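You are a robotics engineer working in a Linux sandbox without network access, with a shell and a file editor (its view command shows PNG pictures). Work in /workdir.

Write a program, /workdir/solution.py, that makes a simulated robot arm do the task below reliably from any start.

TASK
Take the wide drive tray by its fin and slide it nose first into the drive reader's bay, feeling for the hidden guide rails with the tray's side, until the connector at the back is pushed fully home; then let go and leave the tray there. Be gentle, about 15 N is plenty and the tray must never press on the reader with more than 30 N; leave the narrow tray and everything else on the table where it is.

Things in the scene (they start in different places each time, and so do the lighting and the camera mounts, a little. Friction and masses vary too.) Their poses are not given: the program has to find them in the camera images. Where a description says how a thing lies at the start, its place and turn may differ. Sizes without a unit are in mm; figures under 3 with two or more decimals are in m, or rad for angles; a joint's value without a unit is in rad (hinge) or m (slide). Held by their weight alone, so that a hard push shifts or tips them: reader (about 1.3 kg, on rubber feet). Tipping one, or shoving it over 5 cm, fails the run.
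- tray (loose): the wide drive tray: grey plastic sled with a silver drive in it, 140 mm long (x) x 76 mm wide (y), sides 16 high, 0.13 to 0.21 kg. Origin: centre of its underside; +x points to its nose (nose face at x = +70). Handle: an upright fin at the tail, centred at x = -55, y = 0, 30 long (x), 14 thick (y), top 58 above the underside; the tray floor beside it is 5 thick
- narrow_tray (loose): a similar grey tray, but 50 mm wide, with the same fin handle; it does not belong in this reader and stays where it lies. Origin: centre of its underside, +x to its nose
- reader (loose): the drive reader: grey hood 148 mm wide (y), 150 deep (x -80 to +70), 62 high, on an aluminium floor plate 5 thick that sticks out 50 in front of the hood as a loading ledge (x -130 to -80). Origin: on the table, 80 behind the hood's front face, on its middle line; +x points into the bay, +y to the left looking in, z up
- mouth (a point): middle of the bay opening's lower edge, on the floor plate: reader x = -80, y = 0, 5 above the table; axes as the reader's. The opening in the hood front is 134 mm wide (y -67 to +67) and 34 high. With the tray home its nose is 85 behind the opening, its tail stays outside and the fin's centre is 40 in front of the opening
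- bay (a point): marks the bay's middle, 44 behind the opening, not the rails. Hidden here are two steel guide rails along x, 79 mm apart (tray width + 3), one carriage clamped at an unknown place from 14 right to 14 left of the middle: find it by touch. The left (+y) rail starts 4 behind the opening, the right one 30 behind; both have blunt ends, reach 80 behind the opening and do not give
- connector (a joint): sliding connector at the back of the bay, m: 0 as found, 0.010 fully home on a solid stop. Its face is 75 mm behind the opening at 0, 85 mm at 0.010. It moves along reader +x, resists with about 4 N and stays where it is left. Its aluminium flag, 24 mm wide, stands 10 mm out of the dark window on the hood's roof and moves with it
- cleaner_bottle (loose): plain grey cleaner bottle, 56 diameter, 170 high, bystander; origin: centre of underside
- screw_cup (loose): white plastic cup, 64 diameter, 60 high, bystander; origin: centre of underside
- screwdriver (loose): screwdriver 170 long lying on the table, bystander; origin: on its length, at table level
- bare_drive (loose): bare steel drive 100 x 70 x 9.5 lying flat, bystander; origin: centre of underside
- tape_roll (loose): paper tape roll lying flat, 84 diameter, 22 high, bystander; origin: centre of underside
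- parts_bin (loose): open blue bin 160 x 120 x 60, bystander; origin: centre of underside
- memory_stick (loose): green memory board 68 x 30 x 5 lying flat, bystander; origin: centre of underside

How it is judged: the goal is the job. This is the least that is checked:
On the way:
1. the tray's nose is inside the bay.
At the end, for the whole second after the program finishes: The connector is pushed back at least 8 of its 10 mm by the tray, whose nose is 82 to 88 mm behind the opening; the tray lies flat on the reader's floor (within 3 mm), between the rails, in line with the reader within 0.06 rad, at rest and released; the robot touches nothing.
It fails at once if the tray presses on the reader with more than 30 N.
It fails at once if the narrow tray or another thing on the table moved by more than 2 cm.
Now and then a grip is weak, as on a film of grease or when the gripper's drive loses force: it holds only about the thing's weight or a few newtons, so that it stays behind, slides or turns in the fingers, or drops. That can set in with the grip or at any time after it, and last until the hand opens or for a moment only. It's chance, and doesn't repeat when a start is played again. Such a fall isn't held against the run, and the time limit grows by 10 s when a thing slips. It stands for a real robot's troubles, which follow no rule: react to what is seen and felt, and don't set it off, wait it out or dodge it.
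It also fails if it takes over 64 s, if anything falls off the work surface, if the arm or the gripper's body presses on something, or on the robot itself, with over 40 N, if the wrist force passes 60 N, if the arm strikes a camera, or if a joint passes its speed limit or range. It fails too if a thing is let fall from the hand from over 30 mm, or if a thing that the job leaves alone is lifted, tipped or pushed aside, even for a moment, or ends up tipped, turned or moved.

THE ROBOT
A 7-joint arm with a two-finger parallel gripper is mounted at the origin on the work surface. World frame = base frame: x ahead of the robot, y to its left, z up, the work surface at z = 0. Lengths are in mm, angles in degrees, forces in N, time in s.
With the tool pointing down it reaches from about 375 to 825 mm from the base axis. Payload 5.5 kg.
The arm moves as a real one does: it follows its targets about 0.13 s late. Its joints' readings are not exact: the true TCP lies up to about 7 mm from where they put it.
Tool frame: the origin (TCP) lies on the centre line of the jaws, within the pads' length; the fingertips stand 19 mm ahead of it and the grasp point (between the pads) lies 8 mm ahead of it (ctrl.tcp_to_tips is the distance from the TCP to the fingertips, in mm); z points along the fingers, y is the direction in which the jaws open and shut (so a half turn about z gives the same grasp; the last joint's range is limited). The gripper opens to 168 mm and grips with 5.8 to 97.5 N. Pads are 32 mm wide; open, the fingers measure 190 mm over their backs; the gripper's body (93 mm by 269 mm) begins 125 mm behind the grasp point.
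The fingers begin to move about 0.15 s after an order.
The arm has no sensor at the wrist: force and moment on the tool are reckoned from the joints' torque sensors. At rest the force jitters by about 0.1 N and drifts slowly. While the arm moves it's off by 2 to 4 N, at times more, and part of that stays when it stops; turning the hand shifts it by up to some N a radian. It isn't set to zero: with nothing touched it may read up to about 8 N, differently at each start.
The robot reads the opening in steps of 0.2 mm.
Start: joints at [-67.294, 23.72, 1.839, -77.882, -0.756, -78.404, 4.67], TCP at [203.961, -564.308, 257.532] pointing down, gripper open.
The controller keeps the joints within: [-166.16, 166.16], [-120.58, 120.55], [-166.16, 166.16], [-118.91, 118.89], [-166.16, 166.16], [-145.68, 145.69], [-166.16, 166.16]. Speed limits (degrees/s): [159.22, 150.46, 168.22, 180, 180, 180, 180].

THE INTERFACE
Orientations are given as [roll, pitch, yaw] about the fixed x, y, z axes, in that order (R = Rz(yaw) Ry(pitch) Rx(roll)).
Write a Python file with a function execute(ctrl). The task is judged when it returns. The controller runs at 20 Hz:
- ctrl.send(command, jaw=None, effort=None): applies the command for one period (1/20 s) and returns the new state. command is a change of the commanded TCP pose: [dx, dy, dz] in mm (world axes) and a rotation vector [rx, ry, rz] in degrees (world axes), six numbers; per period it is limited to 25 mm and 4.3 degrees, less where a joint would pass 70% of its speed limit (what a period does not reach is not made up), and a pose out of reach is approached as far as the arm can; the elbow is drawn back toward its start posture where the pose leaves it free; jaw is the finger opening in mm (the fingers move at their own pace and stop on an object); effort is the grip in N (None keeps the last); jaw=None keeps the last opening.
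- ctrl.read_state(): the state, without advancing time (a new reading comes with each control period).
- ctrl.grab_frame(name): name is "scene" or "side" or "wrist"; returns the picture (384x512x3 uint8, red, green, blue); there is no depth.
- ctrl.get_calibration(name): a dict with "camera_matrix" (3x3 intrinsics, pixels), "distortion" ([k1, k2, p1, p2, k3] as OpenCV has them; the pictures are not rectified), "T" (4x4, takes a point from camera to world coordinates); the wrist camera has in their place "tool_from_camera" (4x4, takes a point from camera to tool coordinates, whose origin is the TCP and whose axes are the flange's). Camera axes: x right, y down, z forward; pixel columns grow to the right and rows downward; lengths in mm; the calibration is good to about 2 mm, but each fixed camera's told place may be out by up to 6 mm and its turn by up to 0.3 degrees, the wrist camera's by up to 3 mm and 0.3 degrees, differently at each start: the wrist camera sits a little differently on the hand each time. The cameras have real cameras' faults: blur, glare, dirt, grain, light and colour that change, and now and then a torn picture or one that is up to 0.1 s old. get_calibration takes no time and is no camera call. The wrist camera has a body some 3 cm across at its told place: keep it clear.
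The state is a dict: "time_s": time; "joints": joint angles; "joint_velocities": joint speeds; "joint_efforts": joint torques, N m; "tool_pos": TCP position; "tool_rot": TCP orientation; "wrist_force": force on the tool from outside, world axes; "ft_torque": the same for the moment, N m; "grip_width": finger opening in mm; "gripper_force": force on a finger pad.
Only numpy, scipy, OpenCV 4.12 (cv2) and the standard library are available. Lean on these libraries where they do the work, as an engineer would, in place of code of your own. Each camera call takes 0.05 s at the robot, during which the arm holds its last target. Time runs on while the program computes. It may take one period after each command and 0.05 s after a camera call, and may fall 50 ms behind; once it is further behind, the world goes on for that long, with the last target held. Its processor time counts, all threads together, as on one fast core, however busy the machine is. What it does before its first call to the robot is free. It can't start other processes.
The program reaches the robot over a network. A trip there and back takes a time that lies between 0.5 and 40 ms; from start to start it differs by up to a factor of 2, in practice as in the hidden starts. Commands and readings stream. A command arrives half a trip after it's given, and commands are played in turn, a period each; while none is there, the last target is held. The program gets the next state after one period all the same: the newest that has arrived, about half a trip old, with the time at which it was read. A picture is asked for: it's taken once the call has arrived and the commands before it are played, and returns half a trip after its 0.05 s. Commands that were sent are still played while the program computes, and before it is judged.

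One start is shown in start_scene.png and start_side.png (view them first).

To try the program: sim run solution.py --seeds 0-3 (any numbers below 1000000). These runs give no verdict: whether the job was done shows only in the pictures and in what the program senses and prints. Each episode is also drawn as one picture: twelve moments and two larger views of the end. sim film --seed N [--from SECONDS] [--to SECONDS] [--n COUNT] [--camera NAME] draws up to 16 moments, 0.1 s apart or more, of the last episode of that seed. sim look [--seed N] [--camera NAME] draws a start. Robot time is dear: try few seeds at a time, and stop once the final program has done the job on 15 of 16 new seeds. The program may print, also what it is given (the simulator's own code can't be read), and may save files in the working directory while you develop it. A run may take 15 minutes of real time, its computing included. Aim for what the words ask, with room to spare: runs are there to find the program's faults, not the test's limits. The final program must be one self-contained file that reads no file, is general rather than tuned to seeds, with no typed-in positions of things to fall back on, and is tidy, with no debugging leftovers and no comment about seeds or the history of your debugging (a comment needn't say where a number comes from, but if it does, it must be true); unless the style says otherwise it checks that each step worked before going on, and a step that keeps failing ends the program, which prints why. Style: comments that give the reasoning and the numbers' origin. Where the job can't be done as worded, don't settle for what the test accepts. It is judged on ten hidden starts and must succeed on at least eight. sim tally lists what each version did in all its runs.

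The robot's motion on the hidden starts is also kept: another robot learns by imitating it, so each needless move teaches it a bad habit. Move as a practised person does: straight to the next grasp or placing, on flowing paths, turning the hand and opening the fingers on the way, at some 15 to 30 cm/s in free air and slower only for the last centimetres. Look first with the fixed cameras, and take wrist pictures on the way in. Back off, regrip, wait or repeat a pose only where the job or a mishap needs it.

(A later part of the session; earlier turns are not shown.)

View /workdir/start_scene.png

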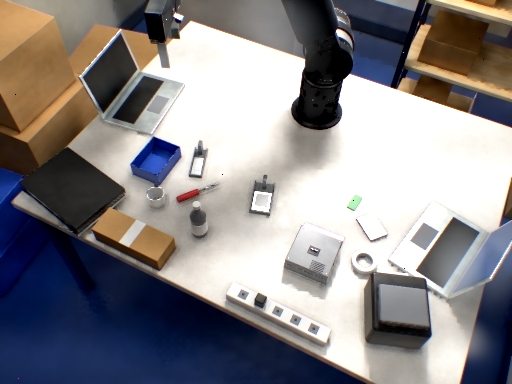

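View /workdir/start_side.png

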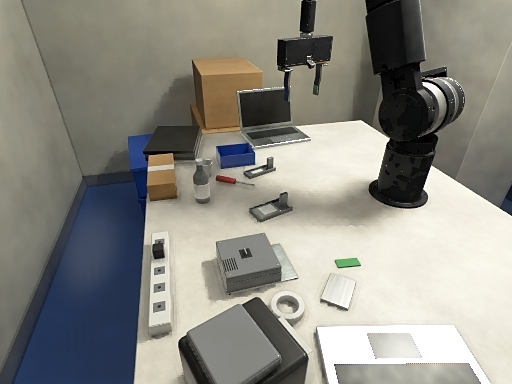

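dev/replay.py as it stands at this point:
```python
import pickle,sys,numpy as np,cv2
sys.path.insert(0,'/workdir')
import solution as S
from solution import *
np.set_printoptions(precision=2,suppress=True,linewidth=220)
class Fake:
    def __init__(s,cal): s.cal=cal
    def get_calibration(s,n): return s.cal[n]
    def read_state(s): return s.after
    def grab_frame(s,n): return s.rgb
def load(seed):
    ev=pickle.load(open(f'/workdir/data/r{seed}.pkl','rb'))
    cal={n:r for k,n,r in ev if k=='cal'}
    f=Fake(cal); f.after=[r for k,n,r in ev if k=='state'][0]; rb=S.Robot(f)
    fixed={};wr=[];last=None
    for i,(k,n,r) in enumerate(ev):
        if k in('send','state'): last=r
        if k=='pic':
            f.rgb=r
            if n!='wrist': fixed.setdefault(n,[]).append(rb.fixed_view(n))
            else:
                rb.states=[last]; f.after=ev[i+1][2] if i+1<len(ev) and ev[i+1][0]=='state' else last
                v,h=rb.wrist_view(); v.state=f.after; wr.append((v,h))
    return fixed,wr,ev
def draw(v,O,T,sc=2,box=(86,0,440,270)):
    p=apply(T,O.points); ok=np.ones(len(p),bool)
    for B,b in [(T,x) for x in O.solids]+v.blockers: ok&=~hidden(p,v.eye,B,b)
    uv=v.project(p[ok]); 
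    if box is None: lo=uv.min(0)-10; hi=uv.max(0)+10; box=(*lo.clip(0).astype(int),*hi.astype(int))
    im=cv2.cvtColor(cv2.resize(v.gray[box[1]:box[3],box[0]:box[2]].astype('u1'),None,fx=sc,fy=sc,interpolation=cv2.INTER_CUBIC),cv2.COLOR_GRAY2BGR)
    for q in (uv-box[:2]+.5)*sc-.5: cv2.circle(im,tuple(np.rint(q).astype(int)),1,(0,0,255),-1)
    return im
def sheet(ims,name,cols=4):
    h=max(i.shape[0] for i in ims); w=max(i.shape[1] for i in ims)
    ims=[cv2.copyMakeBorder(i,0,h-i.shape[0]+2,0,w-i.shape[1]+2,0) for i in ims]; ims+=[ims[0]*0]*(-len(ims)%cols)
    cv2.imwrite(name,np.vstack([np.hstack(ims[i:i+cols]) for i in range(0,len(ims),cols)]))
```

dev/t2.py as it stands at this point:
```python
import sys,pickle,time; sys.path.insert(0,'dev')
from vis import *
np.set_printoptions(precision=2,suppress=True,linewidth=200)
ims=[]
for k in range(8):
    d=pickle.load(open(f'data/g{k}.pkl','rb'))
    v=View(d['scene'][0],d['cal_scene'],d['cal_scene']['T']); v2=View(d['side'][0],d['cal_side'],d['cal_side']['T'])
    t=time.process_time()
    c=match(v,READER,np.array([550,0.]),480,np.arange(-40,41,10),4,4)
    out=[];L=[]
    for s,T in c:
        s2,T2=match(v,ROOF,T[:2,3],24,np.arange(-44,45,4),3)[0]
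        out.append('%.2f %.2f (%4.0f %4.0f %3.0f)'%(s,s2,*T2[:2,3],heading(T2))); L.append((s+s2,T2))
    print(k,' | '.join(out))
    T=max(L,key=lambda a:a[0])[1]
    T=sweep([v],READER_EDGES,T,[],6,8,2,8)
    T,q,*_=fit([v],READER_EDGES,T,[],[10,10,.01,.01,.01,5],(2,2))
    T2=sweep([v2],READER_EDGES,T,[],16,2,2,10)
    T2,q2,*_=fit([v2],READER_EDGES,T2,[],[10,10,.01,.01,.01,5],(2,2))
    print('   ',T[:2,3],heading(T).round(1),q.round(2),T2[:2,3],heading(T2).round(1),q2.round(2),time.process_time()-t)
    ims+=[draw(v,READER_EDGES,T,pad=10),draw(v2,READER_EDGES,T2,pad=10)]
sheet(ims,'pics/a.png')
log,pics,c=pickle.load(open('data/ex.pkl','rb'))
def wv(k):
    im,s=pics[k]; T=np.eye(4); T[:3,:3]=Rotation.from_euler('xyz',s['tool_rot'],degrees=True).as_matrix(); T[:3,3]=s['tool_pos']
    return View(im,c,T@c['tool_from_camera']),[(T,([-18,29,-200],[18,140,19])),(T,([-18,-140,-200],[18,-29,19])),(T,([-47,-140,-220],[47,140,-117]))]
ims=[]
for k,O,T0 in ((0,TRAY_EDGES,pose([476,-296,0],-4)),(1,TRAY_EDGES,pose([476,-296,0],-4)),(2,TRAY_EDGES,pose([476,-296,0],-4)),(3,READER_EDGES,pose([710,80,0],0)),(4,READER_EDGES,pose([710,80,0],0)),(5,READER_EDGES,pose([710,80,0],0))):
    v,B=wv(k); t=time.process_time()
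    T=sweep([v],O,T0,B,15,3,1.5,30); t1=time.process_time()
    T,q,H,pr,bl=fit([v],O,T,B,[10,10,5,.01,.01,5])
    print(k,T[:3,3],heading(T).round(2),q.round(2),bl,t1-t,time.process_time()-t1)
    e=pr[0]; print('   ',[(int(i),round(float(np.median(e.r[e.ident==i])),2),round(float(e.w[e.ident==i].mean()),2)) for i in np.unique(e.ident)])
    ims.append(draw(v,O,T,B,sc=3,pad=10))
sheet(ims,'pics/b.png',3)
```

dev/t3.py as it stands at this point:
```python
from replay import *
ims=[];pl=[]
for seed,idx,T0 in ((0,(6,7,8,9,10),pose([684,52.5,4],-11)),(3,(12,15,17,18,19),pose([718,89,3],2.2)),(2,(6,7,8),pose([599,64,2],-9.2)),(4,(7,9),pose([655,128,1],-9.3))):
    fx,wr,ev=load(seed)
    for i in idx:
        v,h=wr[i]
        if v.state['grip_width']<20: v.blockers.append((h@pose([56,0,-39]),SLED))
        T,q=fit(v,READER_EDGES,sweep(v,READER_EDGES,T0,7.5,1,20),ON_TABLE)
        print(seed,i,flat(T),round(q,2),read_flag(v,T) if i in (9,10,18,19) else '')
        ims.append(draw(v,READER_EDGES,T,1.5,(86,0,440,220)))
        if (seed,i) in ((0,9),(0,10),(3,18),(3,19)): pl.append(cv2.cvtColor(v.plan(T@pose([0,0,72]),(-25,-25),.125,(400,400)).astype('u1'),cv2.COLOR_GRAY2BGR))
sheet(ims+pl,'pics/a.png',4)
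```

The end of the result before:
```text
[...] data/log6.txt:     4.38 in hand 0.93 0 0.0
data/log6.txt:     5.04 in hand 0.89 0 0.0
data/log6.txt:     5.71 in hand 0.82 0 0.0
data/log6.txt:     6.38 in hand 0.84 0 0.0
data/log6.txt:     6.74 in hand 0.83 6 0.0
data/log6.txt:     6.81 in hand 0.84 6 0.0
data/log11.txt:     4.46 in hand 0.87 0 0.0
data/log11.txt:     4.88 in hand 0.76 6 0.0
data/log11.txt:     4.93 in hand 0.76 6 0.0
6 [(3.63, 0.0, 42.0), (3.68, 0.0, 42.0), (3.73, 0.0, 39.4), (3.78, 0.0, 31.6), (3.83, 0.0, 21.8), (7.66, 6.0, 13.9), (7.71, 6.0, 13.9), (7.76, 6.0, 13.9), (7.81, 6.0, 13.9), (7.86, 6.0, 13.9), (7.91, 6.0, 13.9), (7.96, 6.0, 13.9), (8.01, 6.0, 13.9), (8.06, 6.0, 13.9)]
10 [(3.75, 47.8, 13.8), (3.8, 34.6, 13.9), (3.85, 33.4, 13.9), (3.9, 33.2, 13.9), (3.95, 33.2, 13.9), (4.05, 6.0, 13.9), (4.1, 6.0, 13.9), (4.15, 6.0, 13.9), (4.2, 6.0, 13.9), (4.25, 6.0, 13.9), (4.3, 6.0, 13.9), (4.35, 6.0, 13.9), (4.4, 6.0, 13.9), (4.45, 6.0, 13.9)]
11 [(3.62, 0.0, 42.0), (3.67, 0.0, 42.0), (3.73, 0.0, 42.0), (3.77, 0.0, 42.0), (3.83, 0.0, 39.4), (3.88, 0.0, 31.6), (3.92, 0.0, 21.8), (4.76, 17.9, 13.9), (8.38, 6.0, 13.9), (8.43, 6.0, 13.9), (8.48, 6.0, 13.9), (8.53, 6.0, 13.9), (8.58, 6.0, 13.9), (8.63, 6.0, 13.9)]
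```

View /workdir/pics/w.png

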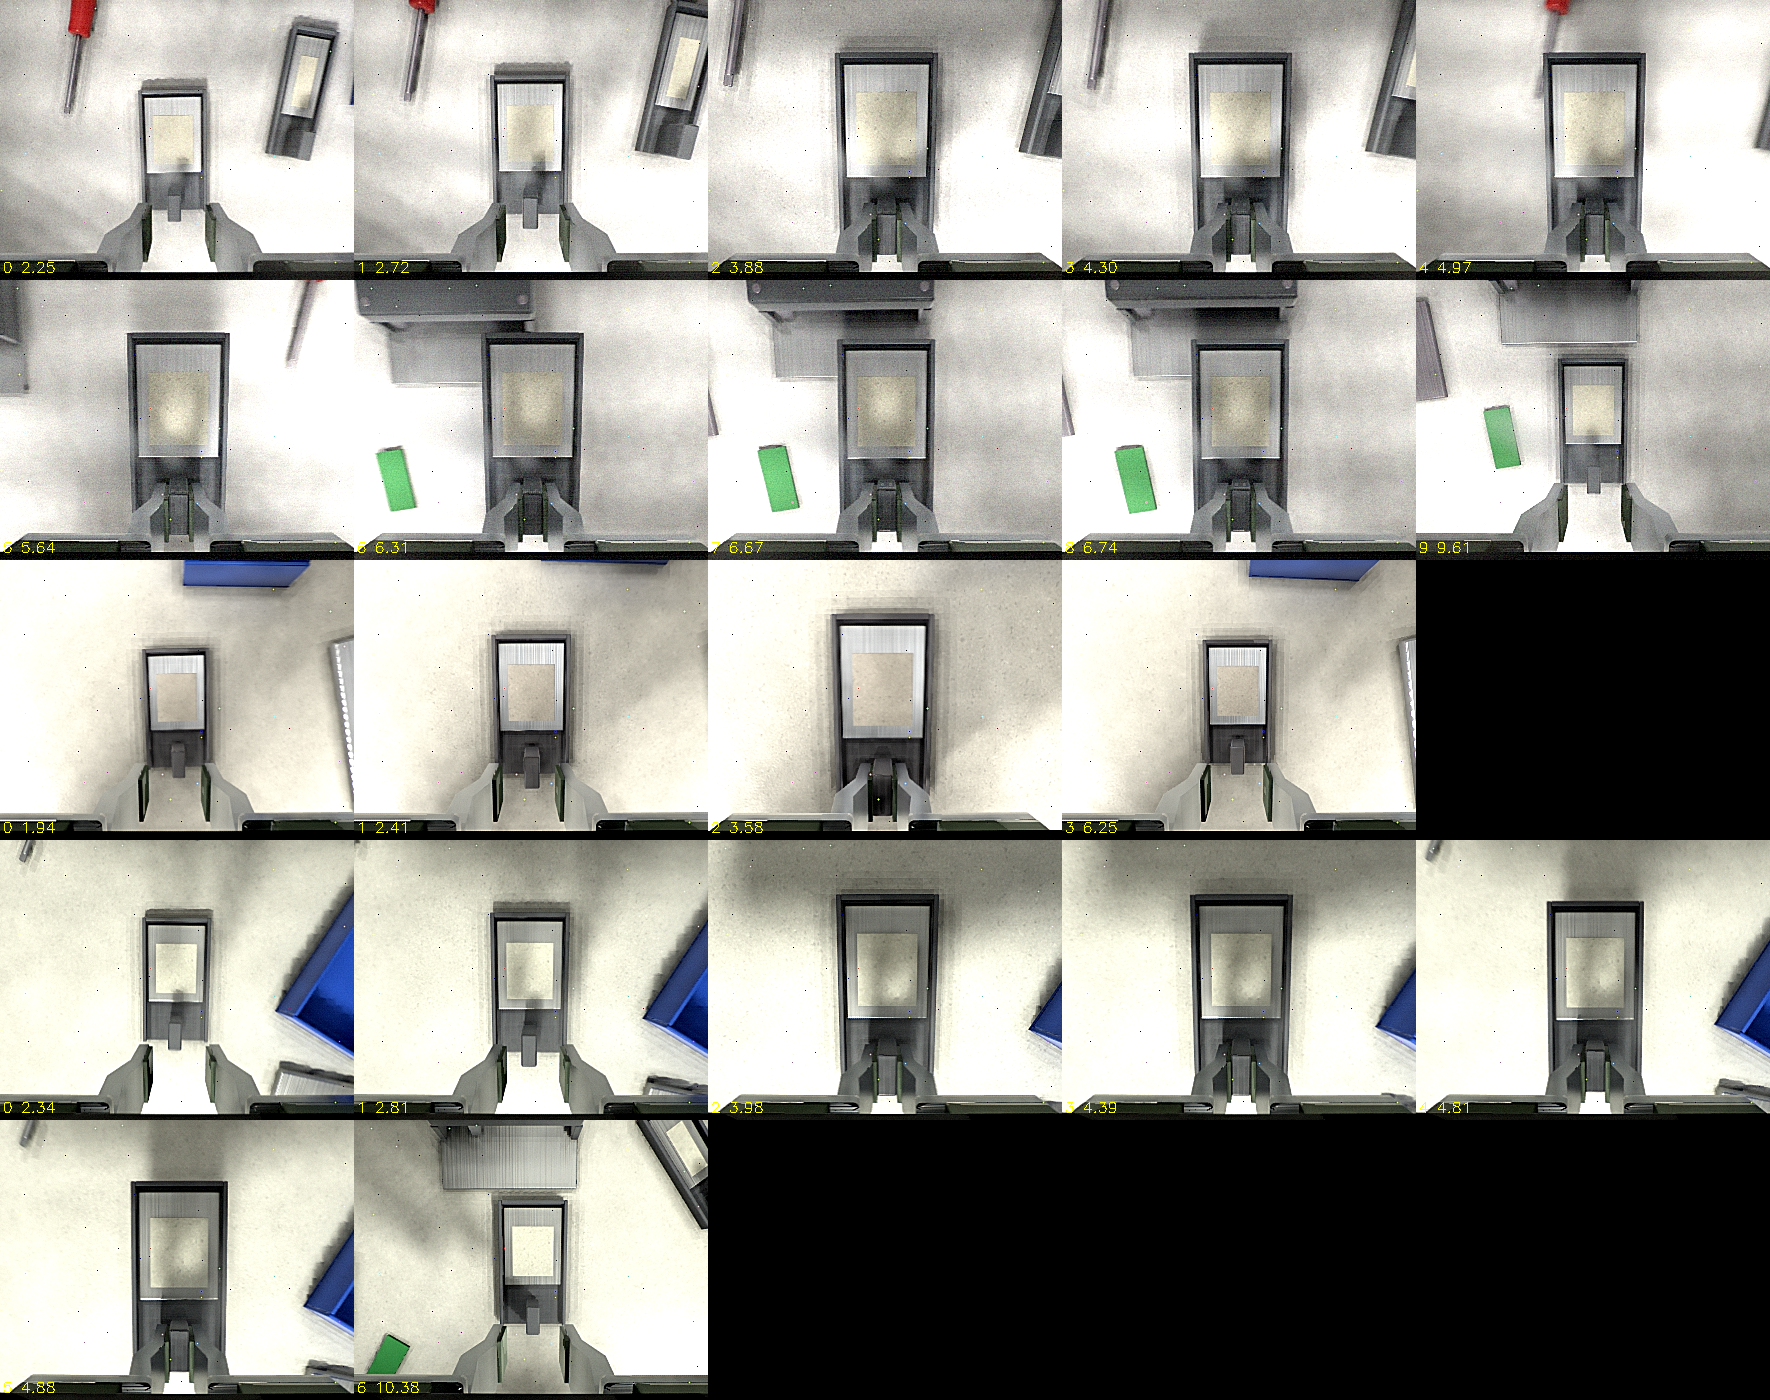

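```bash
cd /workdir; cat > dev/t5.py <<'E'
from replay import *
import re
D={};C={}
for seed in (0,1,2,4,5,7,8,9,12):
    ev=pickle.load(open(f'data/r{seed}.pkl','rb')); st=[r for k,n,r in ev if k in('send','state')]
    L=open(f'data/log{seed}.txt').read(); tf=float(re.search(r'([\d.]+) floor',L)[1]); tr=float(re.search(r'([\d.]+) rail',L)[1])
    m=re.search(r'([\d.]+) met',L); tm=float(m[1]) if m else 0
    t=np.array([s['time_s'] for s in st]); X=np.array([np.r_[s['wrist_force']@hand_pose(s)[:3,:3],s['ft_torque']@hand_pose(s)[:3,:3],s['joint_efforts'][4:]] for s in st])
    J=np.array([X[i]-X[max(i-6,0):max(i-2,1)].mean(0) for i in range(len(X))])
    free=(t>tf+.55)&(t<tr-.12) if seed!=12 else ((t>8.7)&(t<10.85))|((t>12.4)&(t<13.1))
    D[seed]=J[free]; i=np.argmin(abs(t-tr)); C[seed]=J[i-1:i+3]
    print(seed,'free max',abs(J[free]).max(0),'\n   touch',J[i+1], '\n   conn',J[np.argmin(abs(t-tm))+1])
A=np.vstack(list(D.values()))
def rep(name,w):
    print(name,w,'\n  max',np.array([abs(D[s]@w).max() for s in D]),'\n  touch',[(C[s]@w).round(1).tolist() for s in C if s!=12])
w=np.zeros(9); w[1]=-.085/.205; w[3]=1/.205; rep('old',w)
sig=np.array([0,1,0,.29,0,.115])
S6=np.cov(A[:,:6].T)
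for idx in ([1,3],[1,3,5],[0,1,2,3,4,5]):
    w=np.zeros(9); v=np.linalg.solve(S6[np.ix_(idx,idx)],sig[idx]); w[idx]=v/(v@sig[idx]); rep(str(idx),w)
w=np.zeros(9); w[8]=1/.115; rep('j7',w)
sig=np.array([1,0,0,0,-.28,0])
for idx in ([0,4],[0,4,5],[0,1,2,3,4,5]):
    w=np.zeros(9); v=np.linalg.solve(S6[np.ix_(idx,idx)],sig[idx]); w[idx]=v/(v@sig[idx]); print(w,np.array([abs(D[s]@w).max() for s in D]))
w=np.zeros(9); w[0]=-.085/.205; w[4]=-1/.205; print(w,np.array([abs(D[s]@w).max() for s in D]))
E
python dev/t5.py
```

```bash
cd /workdir; cat > dev/t6.py <<'E'
from replay import *
import re
data=[];pl=[]
for seed in (0,1,2,4,5,7,8,9,12,6,11):
    fx,wr,ev=load(seed); L=open(f'data/log{seed}.txt').read()
    rows=[(float(m[0]),np.array(m[1].split(),float),np.array(m[2].split(),float)) for m in re.findall(r'([\d.]+) reader \[(.*?)\] \[(.*?)\]',L)]
    g=np.array(re.search(r'grip \[(.*?)\]',L)[1].split(),float)
    ts=np.array([v.state['time_s'] for v,h in wr])
    if seed in (6,11): continue
    truth=rows[3][2].copy()
    if seed==9: truth[:2]-=[4.4,.5]
    elif seed==12: truth=np.array([649.5,255.8,3.35,-7.35])
    else: truth[0]-=.6
    for k in range(3):
        v,h=wr[np.argmin(abs(ts-rows[k][0]))]
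        data.append((seed,k,v.behind(h@pose(g[:3],g[3]),SLED),rows[0][1],truth))
    if seed!=12:
      for k in (3,4):
        v,h=wr[np.argmin(abs(ts-rows[k][0]))]; T=pose(rows[k][2][:3],rows[k][2][3])
        im=cv2.cvtColor(v.plan(T@pose([0,0,72]),(-25,-25),.2,(250,250)).astype('u1'),cv2.COLOR_GRAY2BGR); cv2.putText(im,'%d %.2f'%(seed,read_flag(v,T)),(5,15),0,.5,(0,0,255)); cv2.line(im,(175,0),(175,30),(0,0,255)); pl.append(im)
    print(seed,'prior err',rows[0][1]-truth)
sheet(pl,'pics/b.png',6)
pickle.dump(data,open('data/readerset.pkl','wb'))
E
python dev/t6.py
cat > dev/t7.py <<'E'
from replay import *
data=pickle.load(open('data/readerset.pkl','rb'))
R=rectangle
def mk(lin=1,roofn=0,extra=()):
    return Outline([(R(-80,70,-74,74,62),0,"rfl"),(R(-80,70,-74,74,62),roofn,"n"),(R(-80,70,-66,66,39),lin,"n"),(R(-130,-80,-74,74,5),0,"rl"),(R(-130,-80,-74,74,5),1,"n"),(R(-130,-80,-74,74,0),-1,"n"),(WINDOW,-1,'rfln'),*extra],[HOOD,LINTEL],5)
def ev(name,O,turn,slack,show=False):
    E=[];ims=[]
    for seed,k,v,prior,truth in data:
        f=fit(v,O,sweep(v,O,pose(prior[:3],prior[3]),9,turn,26),slack); e=flat(f.pose)-truth; E.append(e[[0,1,3]])
        if show:
            print(seed,k,e,round(f.support,2))
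            if abs(e[3])>.7 or abs(e[0])>2.5: ims.append(draw(v,O,f.pose,2,(110,0,420,150)))
    E=np.array(E); print(name,'mean',E.mean(0),'rms',np.sqrt((E**2).mean(0)),'max',abs(E).max(0))
    if show: sheet(ims,'pics/a.png',3)
ev('base',mk(),2,FLAT)
ev('turn0',mk(),0,FLAT)
ev('lin0',mk(0),2,FLAT)
ev('lin0 turn1',mk(0),1,FLAT)
ev('lin0 turn0',mk(0),0,FLAT)
posts=[(R(-80,70,-67,67,5),0,'')]
ev('lin0 turn0 z',mk(0),0,ANY_HEIGHT,True)
E
python dev/t7.py
```

View /workdir/pics/a.png

View /workdir/pics/b.png

```text
0 free max [1.34 1.14 0.95 0.18 0.17 0.04 0.21 0.52 1.  ] 
   touch [-0.03 -2.72 -0.12 -0.85 -0.08 -0.34  0.83  1.04 -0.89] 
   conn [-4.39 -0.1   0.85  0.03  1.15  0.11 -0.82  1.78  0.11]
1 free max [1.61 0.87 0.81 0.04 0.18 0.09 1.69 0.96 0.08] 
   touch [ 0.91 -2.58  0.3  -0.82 -0.21 -0.39  1.41  0.8  -1.  ] 
   conn [-4.57  0.23  1.27  0.02  1.09 -0.05 -0.17  1.91 -0.05]
2 free max [1.18 0.96 0.69 0.06 0.1  0.08 1.65 0.28 1.04] 
   touch [ 0.38 -5.02  1.43 -1.47 -0.23 -0.62  0.14  0.63 -1.08] 
   conn [-4.31  0.97  0.83  0.09  1.14 -0.07 -0.68  1.82 -0.07]
4 free max [0.7  1.66 0.61 0.26 0.13 0.07 0.37 0.31 0.97] 
   touch [ 0.45 -3.83  0.86 -1.1  -0.21 -0.51  1.07  1.15 -0.96] 
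   conn [-4.36  0.27  0.97  0.07  1.13 -0.01 -0.88  1.58 -0.  ]
5 free max [1.86 1.05 0.75 0.3  0.36 0.22 6.17 0.77 1.06] 
   touch [ 0.65 -3.25  0.27 -0.93 -0.25 -0.52  0.12  0.66 -1.07] 
   conn [-3.99 -0.47  0.72 -0.11  1.05  0.02 -0.29  1.64  0.04]
7 free max [0.71 1.07 1.28 0.16 0.09 0.04 0.16 0.3  1.03] 
   touch [-0.09 -4.25  0.59 -1.23 -0.04 -0.55  1.1   0.36 -1.04] 
   conn [-4.62  0.63  1.34  0.11  1.11 -0.08 -0.62  1.93 -0.02]
8 free max [1.17 1.01 0.93 0.06 0.11 0.1  0.19 0.27 1.12] 
   touch [ 0.66 -2.51 -0.19 -0.9  -0.17 -0.44  0.85  0.21 -0.99] 
   conn [-4.39  0.74  1.31  0.06  1.14 -0.13 -0.74  1.92 -0.13]
9 free max [1.48 0.78 0.65 0.06 0.13 0.07 0.12 0.31 1.15] 
   touch [ 0.34 -2.86 -0.07 -0.86 -0.13 -0.36  0.9   0.16 -0.88] 
   conn [-4.62  0.31  0.61  0.04  1.15 -0.12 -0.5   1.95 -0.12]
12 free max [2.44 1.84 2.32 0.37 0.43 0.3  4.48 1.25 1.19] 
   touch [ 0.59  1.08 -0.43 -0.08  0.14 -0.06  0.29  0.3  -0.39] 
   conn [ 0.09  0.01 -0.03  0.    0.    0.    0.02  0.06  0.  ]
old [ 0.   -0.41  0.    4.88  0.    0.    0.    0.    0.  ] 
  max [0.55 0.35 0.68 0.59 1.27 0.35 0.69 0.48 2.22] 
  touch [[-2.0, -3.4, -3.0, -0.6], [-2.9, -4.5, -2.9, -2.3], [-2.6, -4.5, -5.1, -4.4], [-2.4, -3.9, -3.8, -1.3], [-3.0, -4.2, -3.2, -2.4], [-2.2, -3.9, -4.2, -1.3], [-2.5, -3.9, -3.4, -1.4], [-1.8, -3.6, -3.0, -1.0]]
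[1, 3] [0.   0.27 0.   2.53 0.   0.   0.   0.   0.  ] 
  max [0.7  0.26 0.28 1.09 1.04 0.69 0.24 0.13 0.76] 
  touch [[-2.0, -3.5, -2.9, -0.5], [-3.1, -4.9, -2.8, -2.4], [-2.4, -4.3, -5.0, -4.5], [-2.4, -3.9, -3.8, -1.3], [-3.1, -4.5, -3.2, -2.5], [-2.2, -4.1, -4.2, -1.2], [-2.1, -3.7, -3.0, -1.1], [-1.9, -3.7, -2.9, -1.0]]
[1, 3, 5] [0.   0.06 0.   2.19 0.   2.62 0.   0.   0.  ] 
  max [0.52 0.31 0.21 0.47 0.44 0.53 0.33 0.22 0.6 ] 
  touch [[-1.9, -3.4, -2.9, -0.6], [-3.2, -4.9, -3.0, -2.4], [-2.6, -4.5, -5.2, -4.5], [-2.5, -4.0, -4.0, -1.4], [-3.2, -4.7, -3.6, -2.9], [-2.3, -4.1, -4.4, -1.4], [-2.4, -3.9, -3.3, -1.3], [-1.9, -3.6, -3.0, -1.0]]
[0, 1, 2, 3, 4, 5] [ 0.11  0.06 -0.1   2.05  0.81  2.97  0.    0.    0.  ] 
  max [0.51 0.32 0.35 0.42 0.4  0.36 0.25 0.21 0.33] 
  touch [[-1.8, -3.4, -3.0, -0.6], [-3.2, -5.1, -3.1, -2.5], [-2.7, -4.7, -5.5, -4.8], [-2.7, -4.2, -4.2, -1.5], [-3.4, -5.1, -3.8, -3.0], [-2.4, -4.2, -4.5, -1.5], [-2.4, -3.9, -3.4, -1.3], [-1.8, -3.6, -3.1, -1.0]]
j7 [0.  0.  0.  0.  0.  0.  0.  0.  8.7] 
  max [ 8.71  0.67  9.05  8.47  9.2   8.92  9.72 10.01 10.36] 
  touch [[-1.3, -3.5, -7.7, -11.2], [-3.6, -5.5, -8.7, -13.3], [-2.9, -5.0, -9.4, -15.1], [-3.1, -4.5, -8.4, -12.6], [-3.8, -6.1, -9.3, -14.2], [-2.8, -4.4, -9.1, -12.2], [-2.7, -4.3, -8.6, -12.0], [-1.4, -3.6, -7.7, -11.2]]
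[ 0.17  0.    0.    0.   -2.98  0.    0.    0.    0.  ] [0.74 0.72 0.44 0.49 1.39 0.37 0.53 0.57 1.29]
[ 0.1   0.    0.    0.   -3.21 -0.92  0.    0.    0.  ] [0.7  0.64 0.39 0.45 1.56 0.38 0.56 0.51 1.18]
[ 0.08 -0.13 -0.02 -0.2  -3.28 -1.12  0.    0.    0.  ] [0.53 0.58 0.41 0.48 1.47 0.47 0.46 0.53 1.17]
[-0.41  0.    0.    0.   -4.88  0.    0.    0.    0.  ] [0.34 0.51 0.46 0.35 1.   0.22 0.4  0.6  2.32]
```

```text
0 prior err [-3.95  0.21  0.    0.24]
1 prior err [-5.1  -2.39  0.    0.83]
2 prior err [-1.33 -2.99  0.   -0.32]
4 prior err [-4.25  0.21  0.   -0.49]
5 prior err [-5.91 -1.48  0.   -0.25]
7 prior err [ 0.28 -1.12  0.   -0.56]
8 prior err [-1.47 -1.93  0.   -0.67]
9 prior err [-8.07 -4.67  0.   -0.39]
12 prior err [-2.64 -3.65  0.   -0.22]
base mean [-0.22  0.91  0.27] rms [1.91 1.65 0.77] max [8.99 3.31 2.59]
turn0 mean [-0.38  0.44  0.09] rms [1.87 1.19 0.36] max [8.99 3.3  1.  ]
lin0 mean [-1.08  1.07  0.33] rms [2.98 1.79 0.8 ] max [8.34 3.78 2.61]
lin0 turn1 mean [-1.02  1.19  0.42] rms [2.81 1.64 0.63] max [6.58 3.18 1.54]
lin0 turn0 mean [-1.64  0.39  0.03] rms [3.15 1.51 0.43] max [6.58 3.95 1.  ]
0 0 [-1.41  1.4  -0.12 -0.19] 0.27
0 1 [-0.37  1.68  0.19  1.02] 0.43
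0 2 [-6.03  1.78 -0.74  0.74] 0.38
1 0 [0.62 0.99 0.93 0.08] 0.57
1 1 [0.61 1.28 0.69 0.05] 0.48
1 2 [-5.79 -0.02  0.92  0.04] 0.43
2 0 [-5.6   1.01 -1.54 -0.58] 0.62
2 1 [0.45 1.87 0.28 0.65] 0.57
2 2 [-4.86  1.49 -0.96 -0.27] 0.48
4 0 [-0.63  1.1  -1.25 -0.1 ] 0.6
4 1 [-0.81  1.28 -0.69 -0.21] 0.59
4 2 [-5.43  1.84 -0.91 -0.3 ] 0.54
5 0 [0.18 0.4  1.72 0.67] 0.56
5 1 [-1.07 -2.29  0.65 -0.88] 0.5
5 2 [-5.54  0.55  0.46  0.23] 0.49
7 0 [ 0.66  1.05 -0.2   0.3 ] 0.53
7 1 [ 0.57  0.91 -0.39  0.23] 0.55
7 2 [-0.25  2.01  2.54  0.35] 0.53
8 0 [-0.37 -1.06 -0.19 -0.58] 0.52
8 1 [0.73 1.48 1.06 0.65] 0.57
8 2 [-4.72 -0.66  0.25 -0.37] 0.56
9 0 [-0.24 -1.14  1.22  0.  ] 0.68
9 1 [-0.54 -4.29  0.97 -0.35] 0.44
9 2 [-6.15  0.42 -2.   -0.34] 0.44
12 0 [-0.47  0.79  1.34  0.14] 0.61
12 1 [-0.95 -0.55  2.91 -0.02] 0.69
12 2 [-0.01 -0.4   3.17  0.13] 0.49
lin0 turn0 z mean [-1.76  0.48  0.04] rms [3.06 1.49 0.44] max [6.15 4.29 1.02]
```

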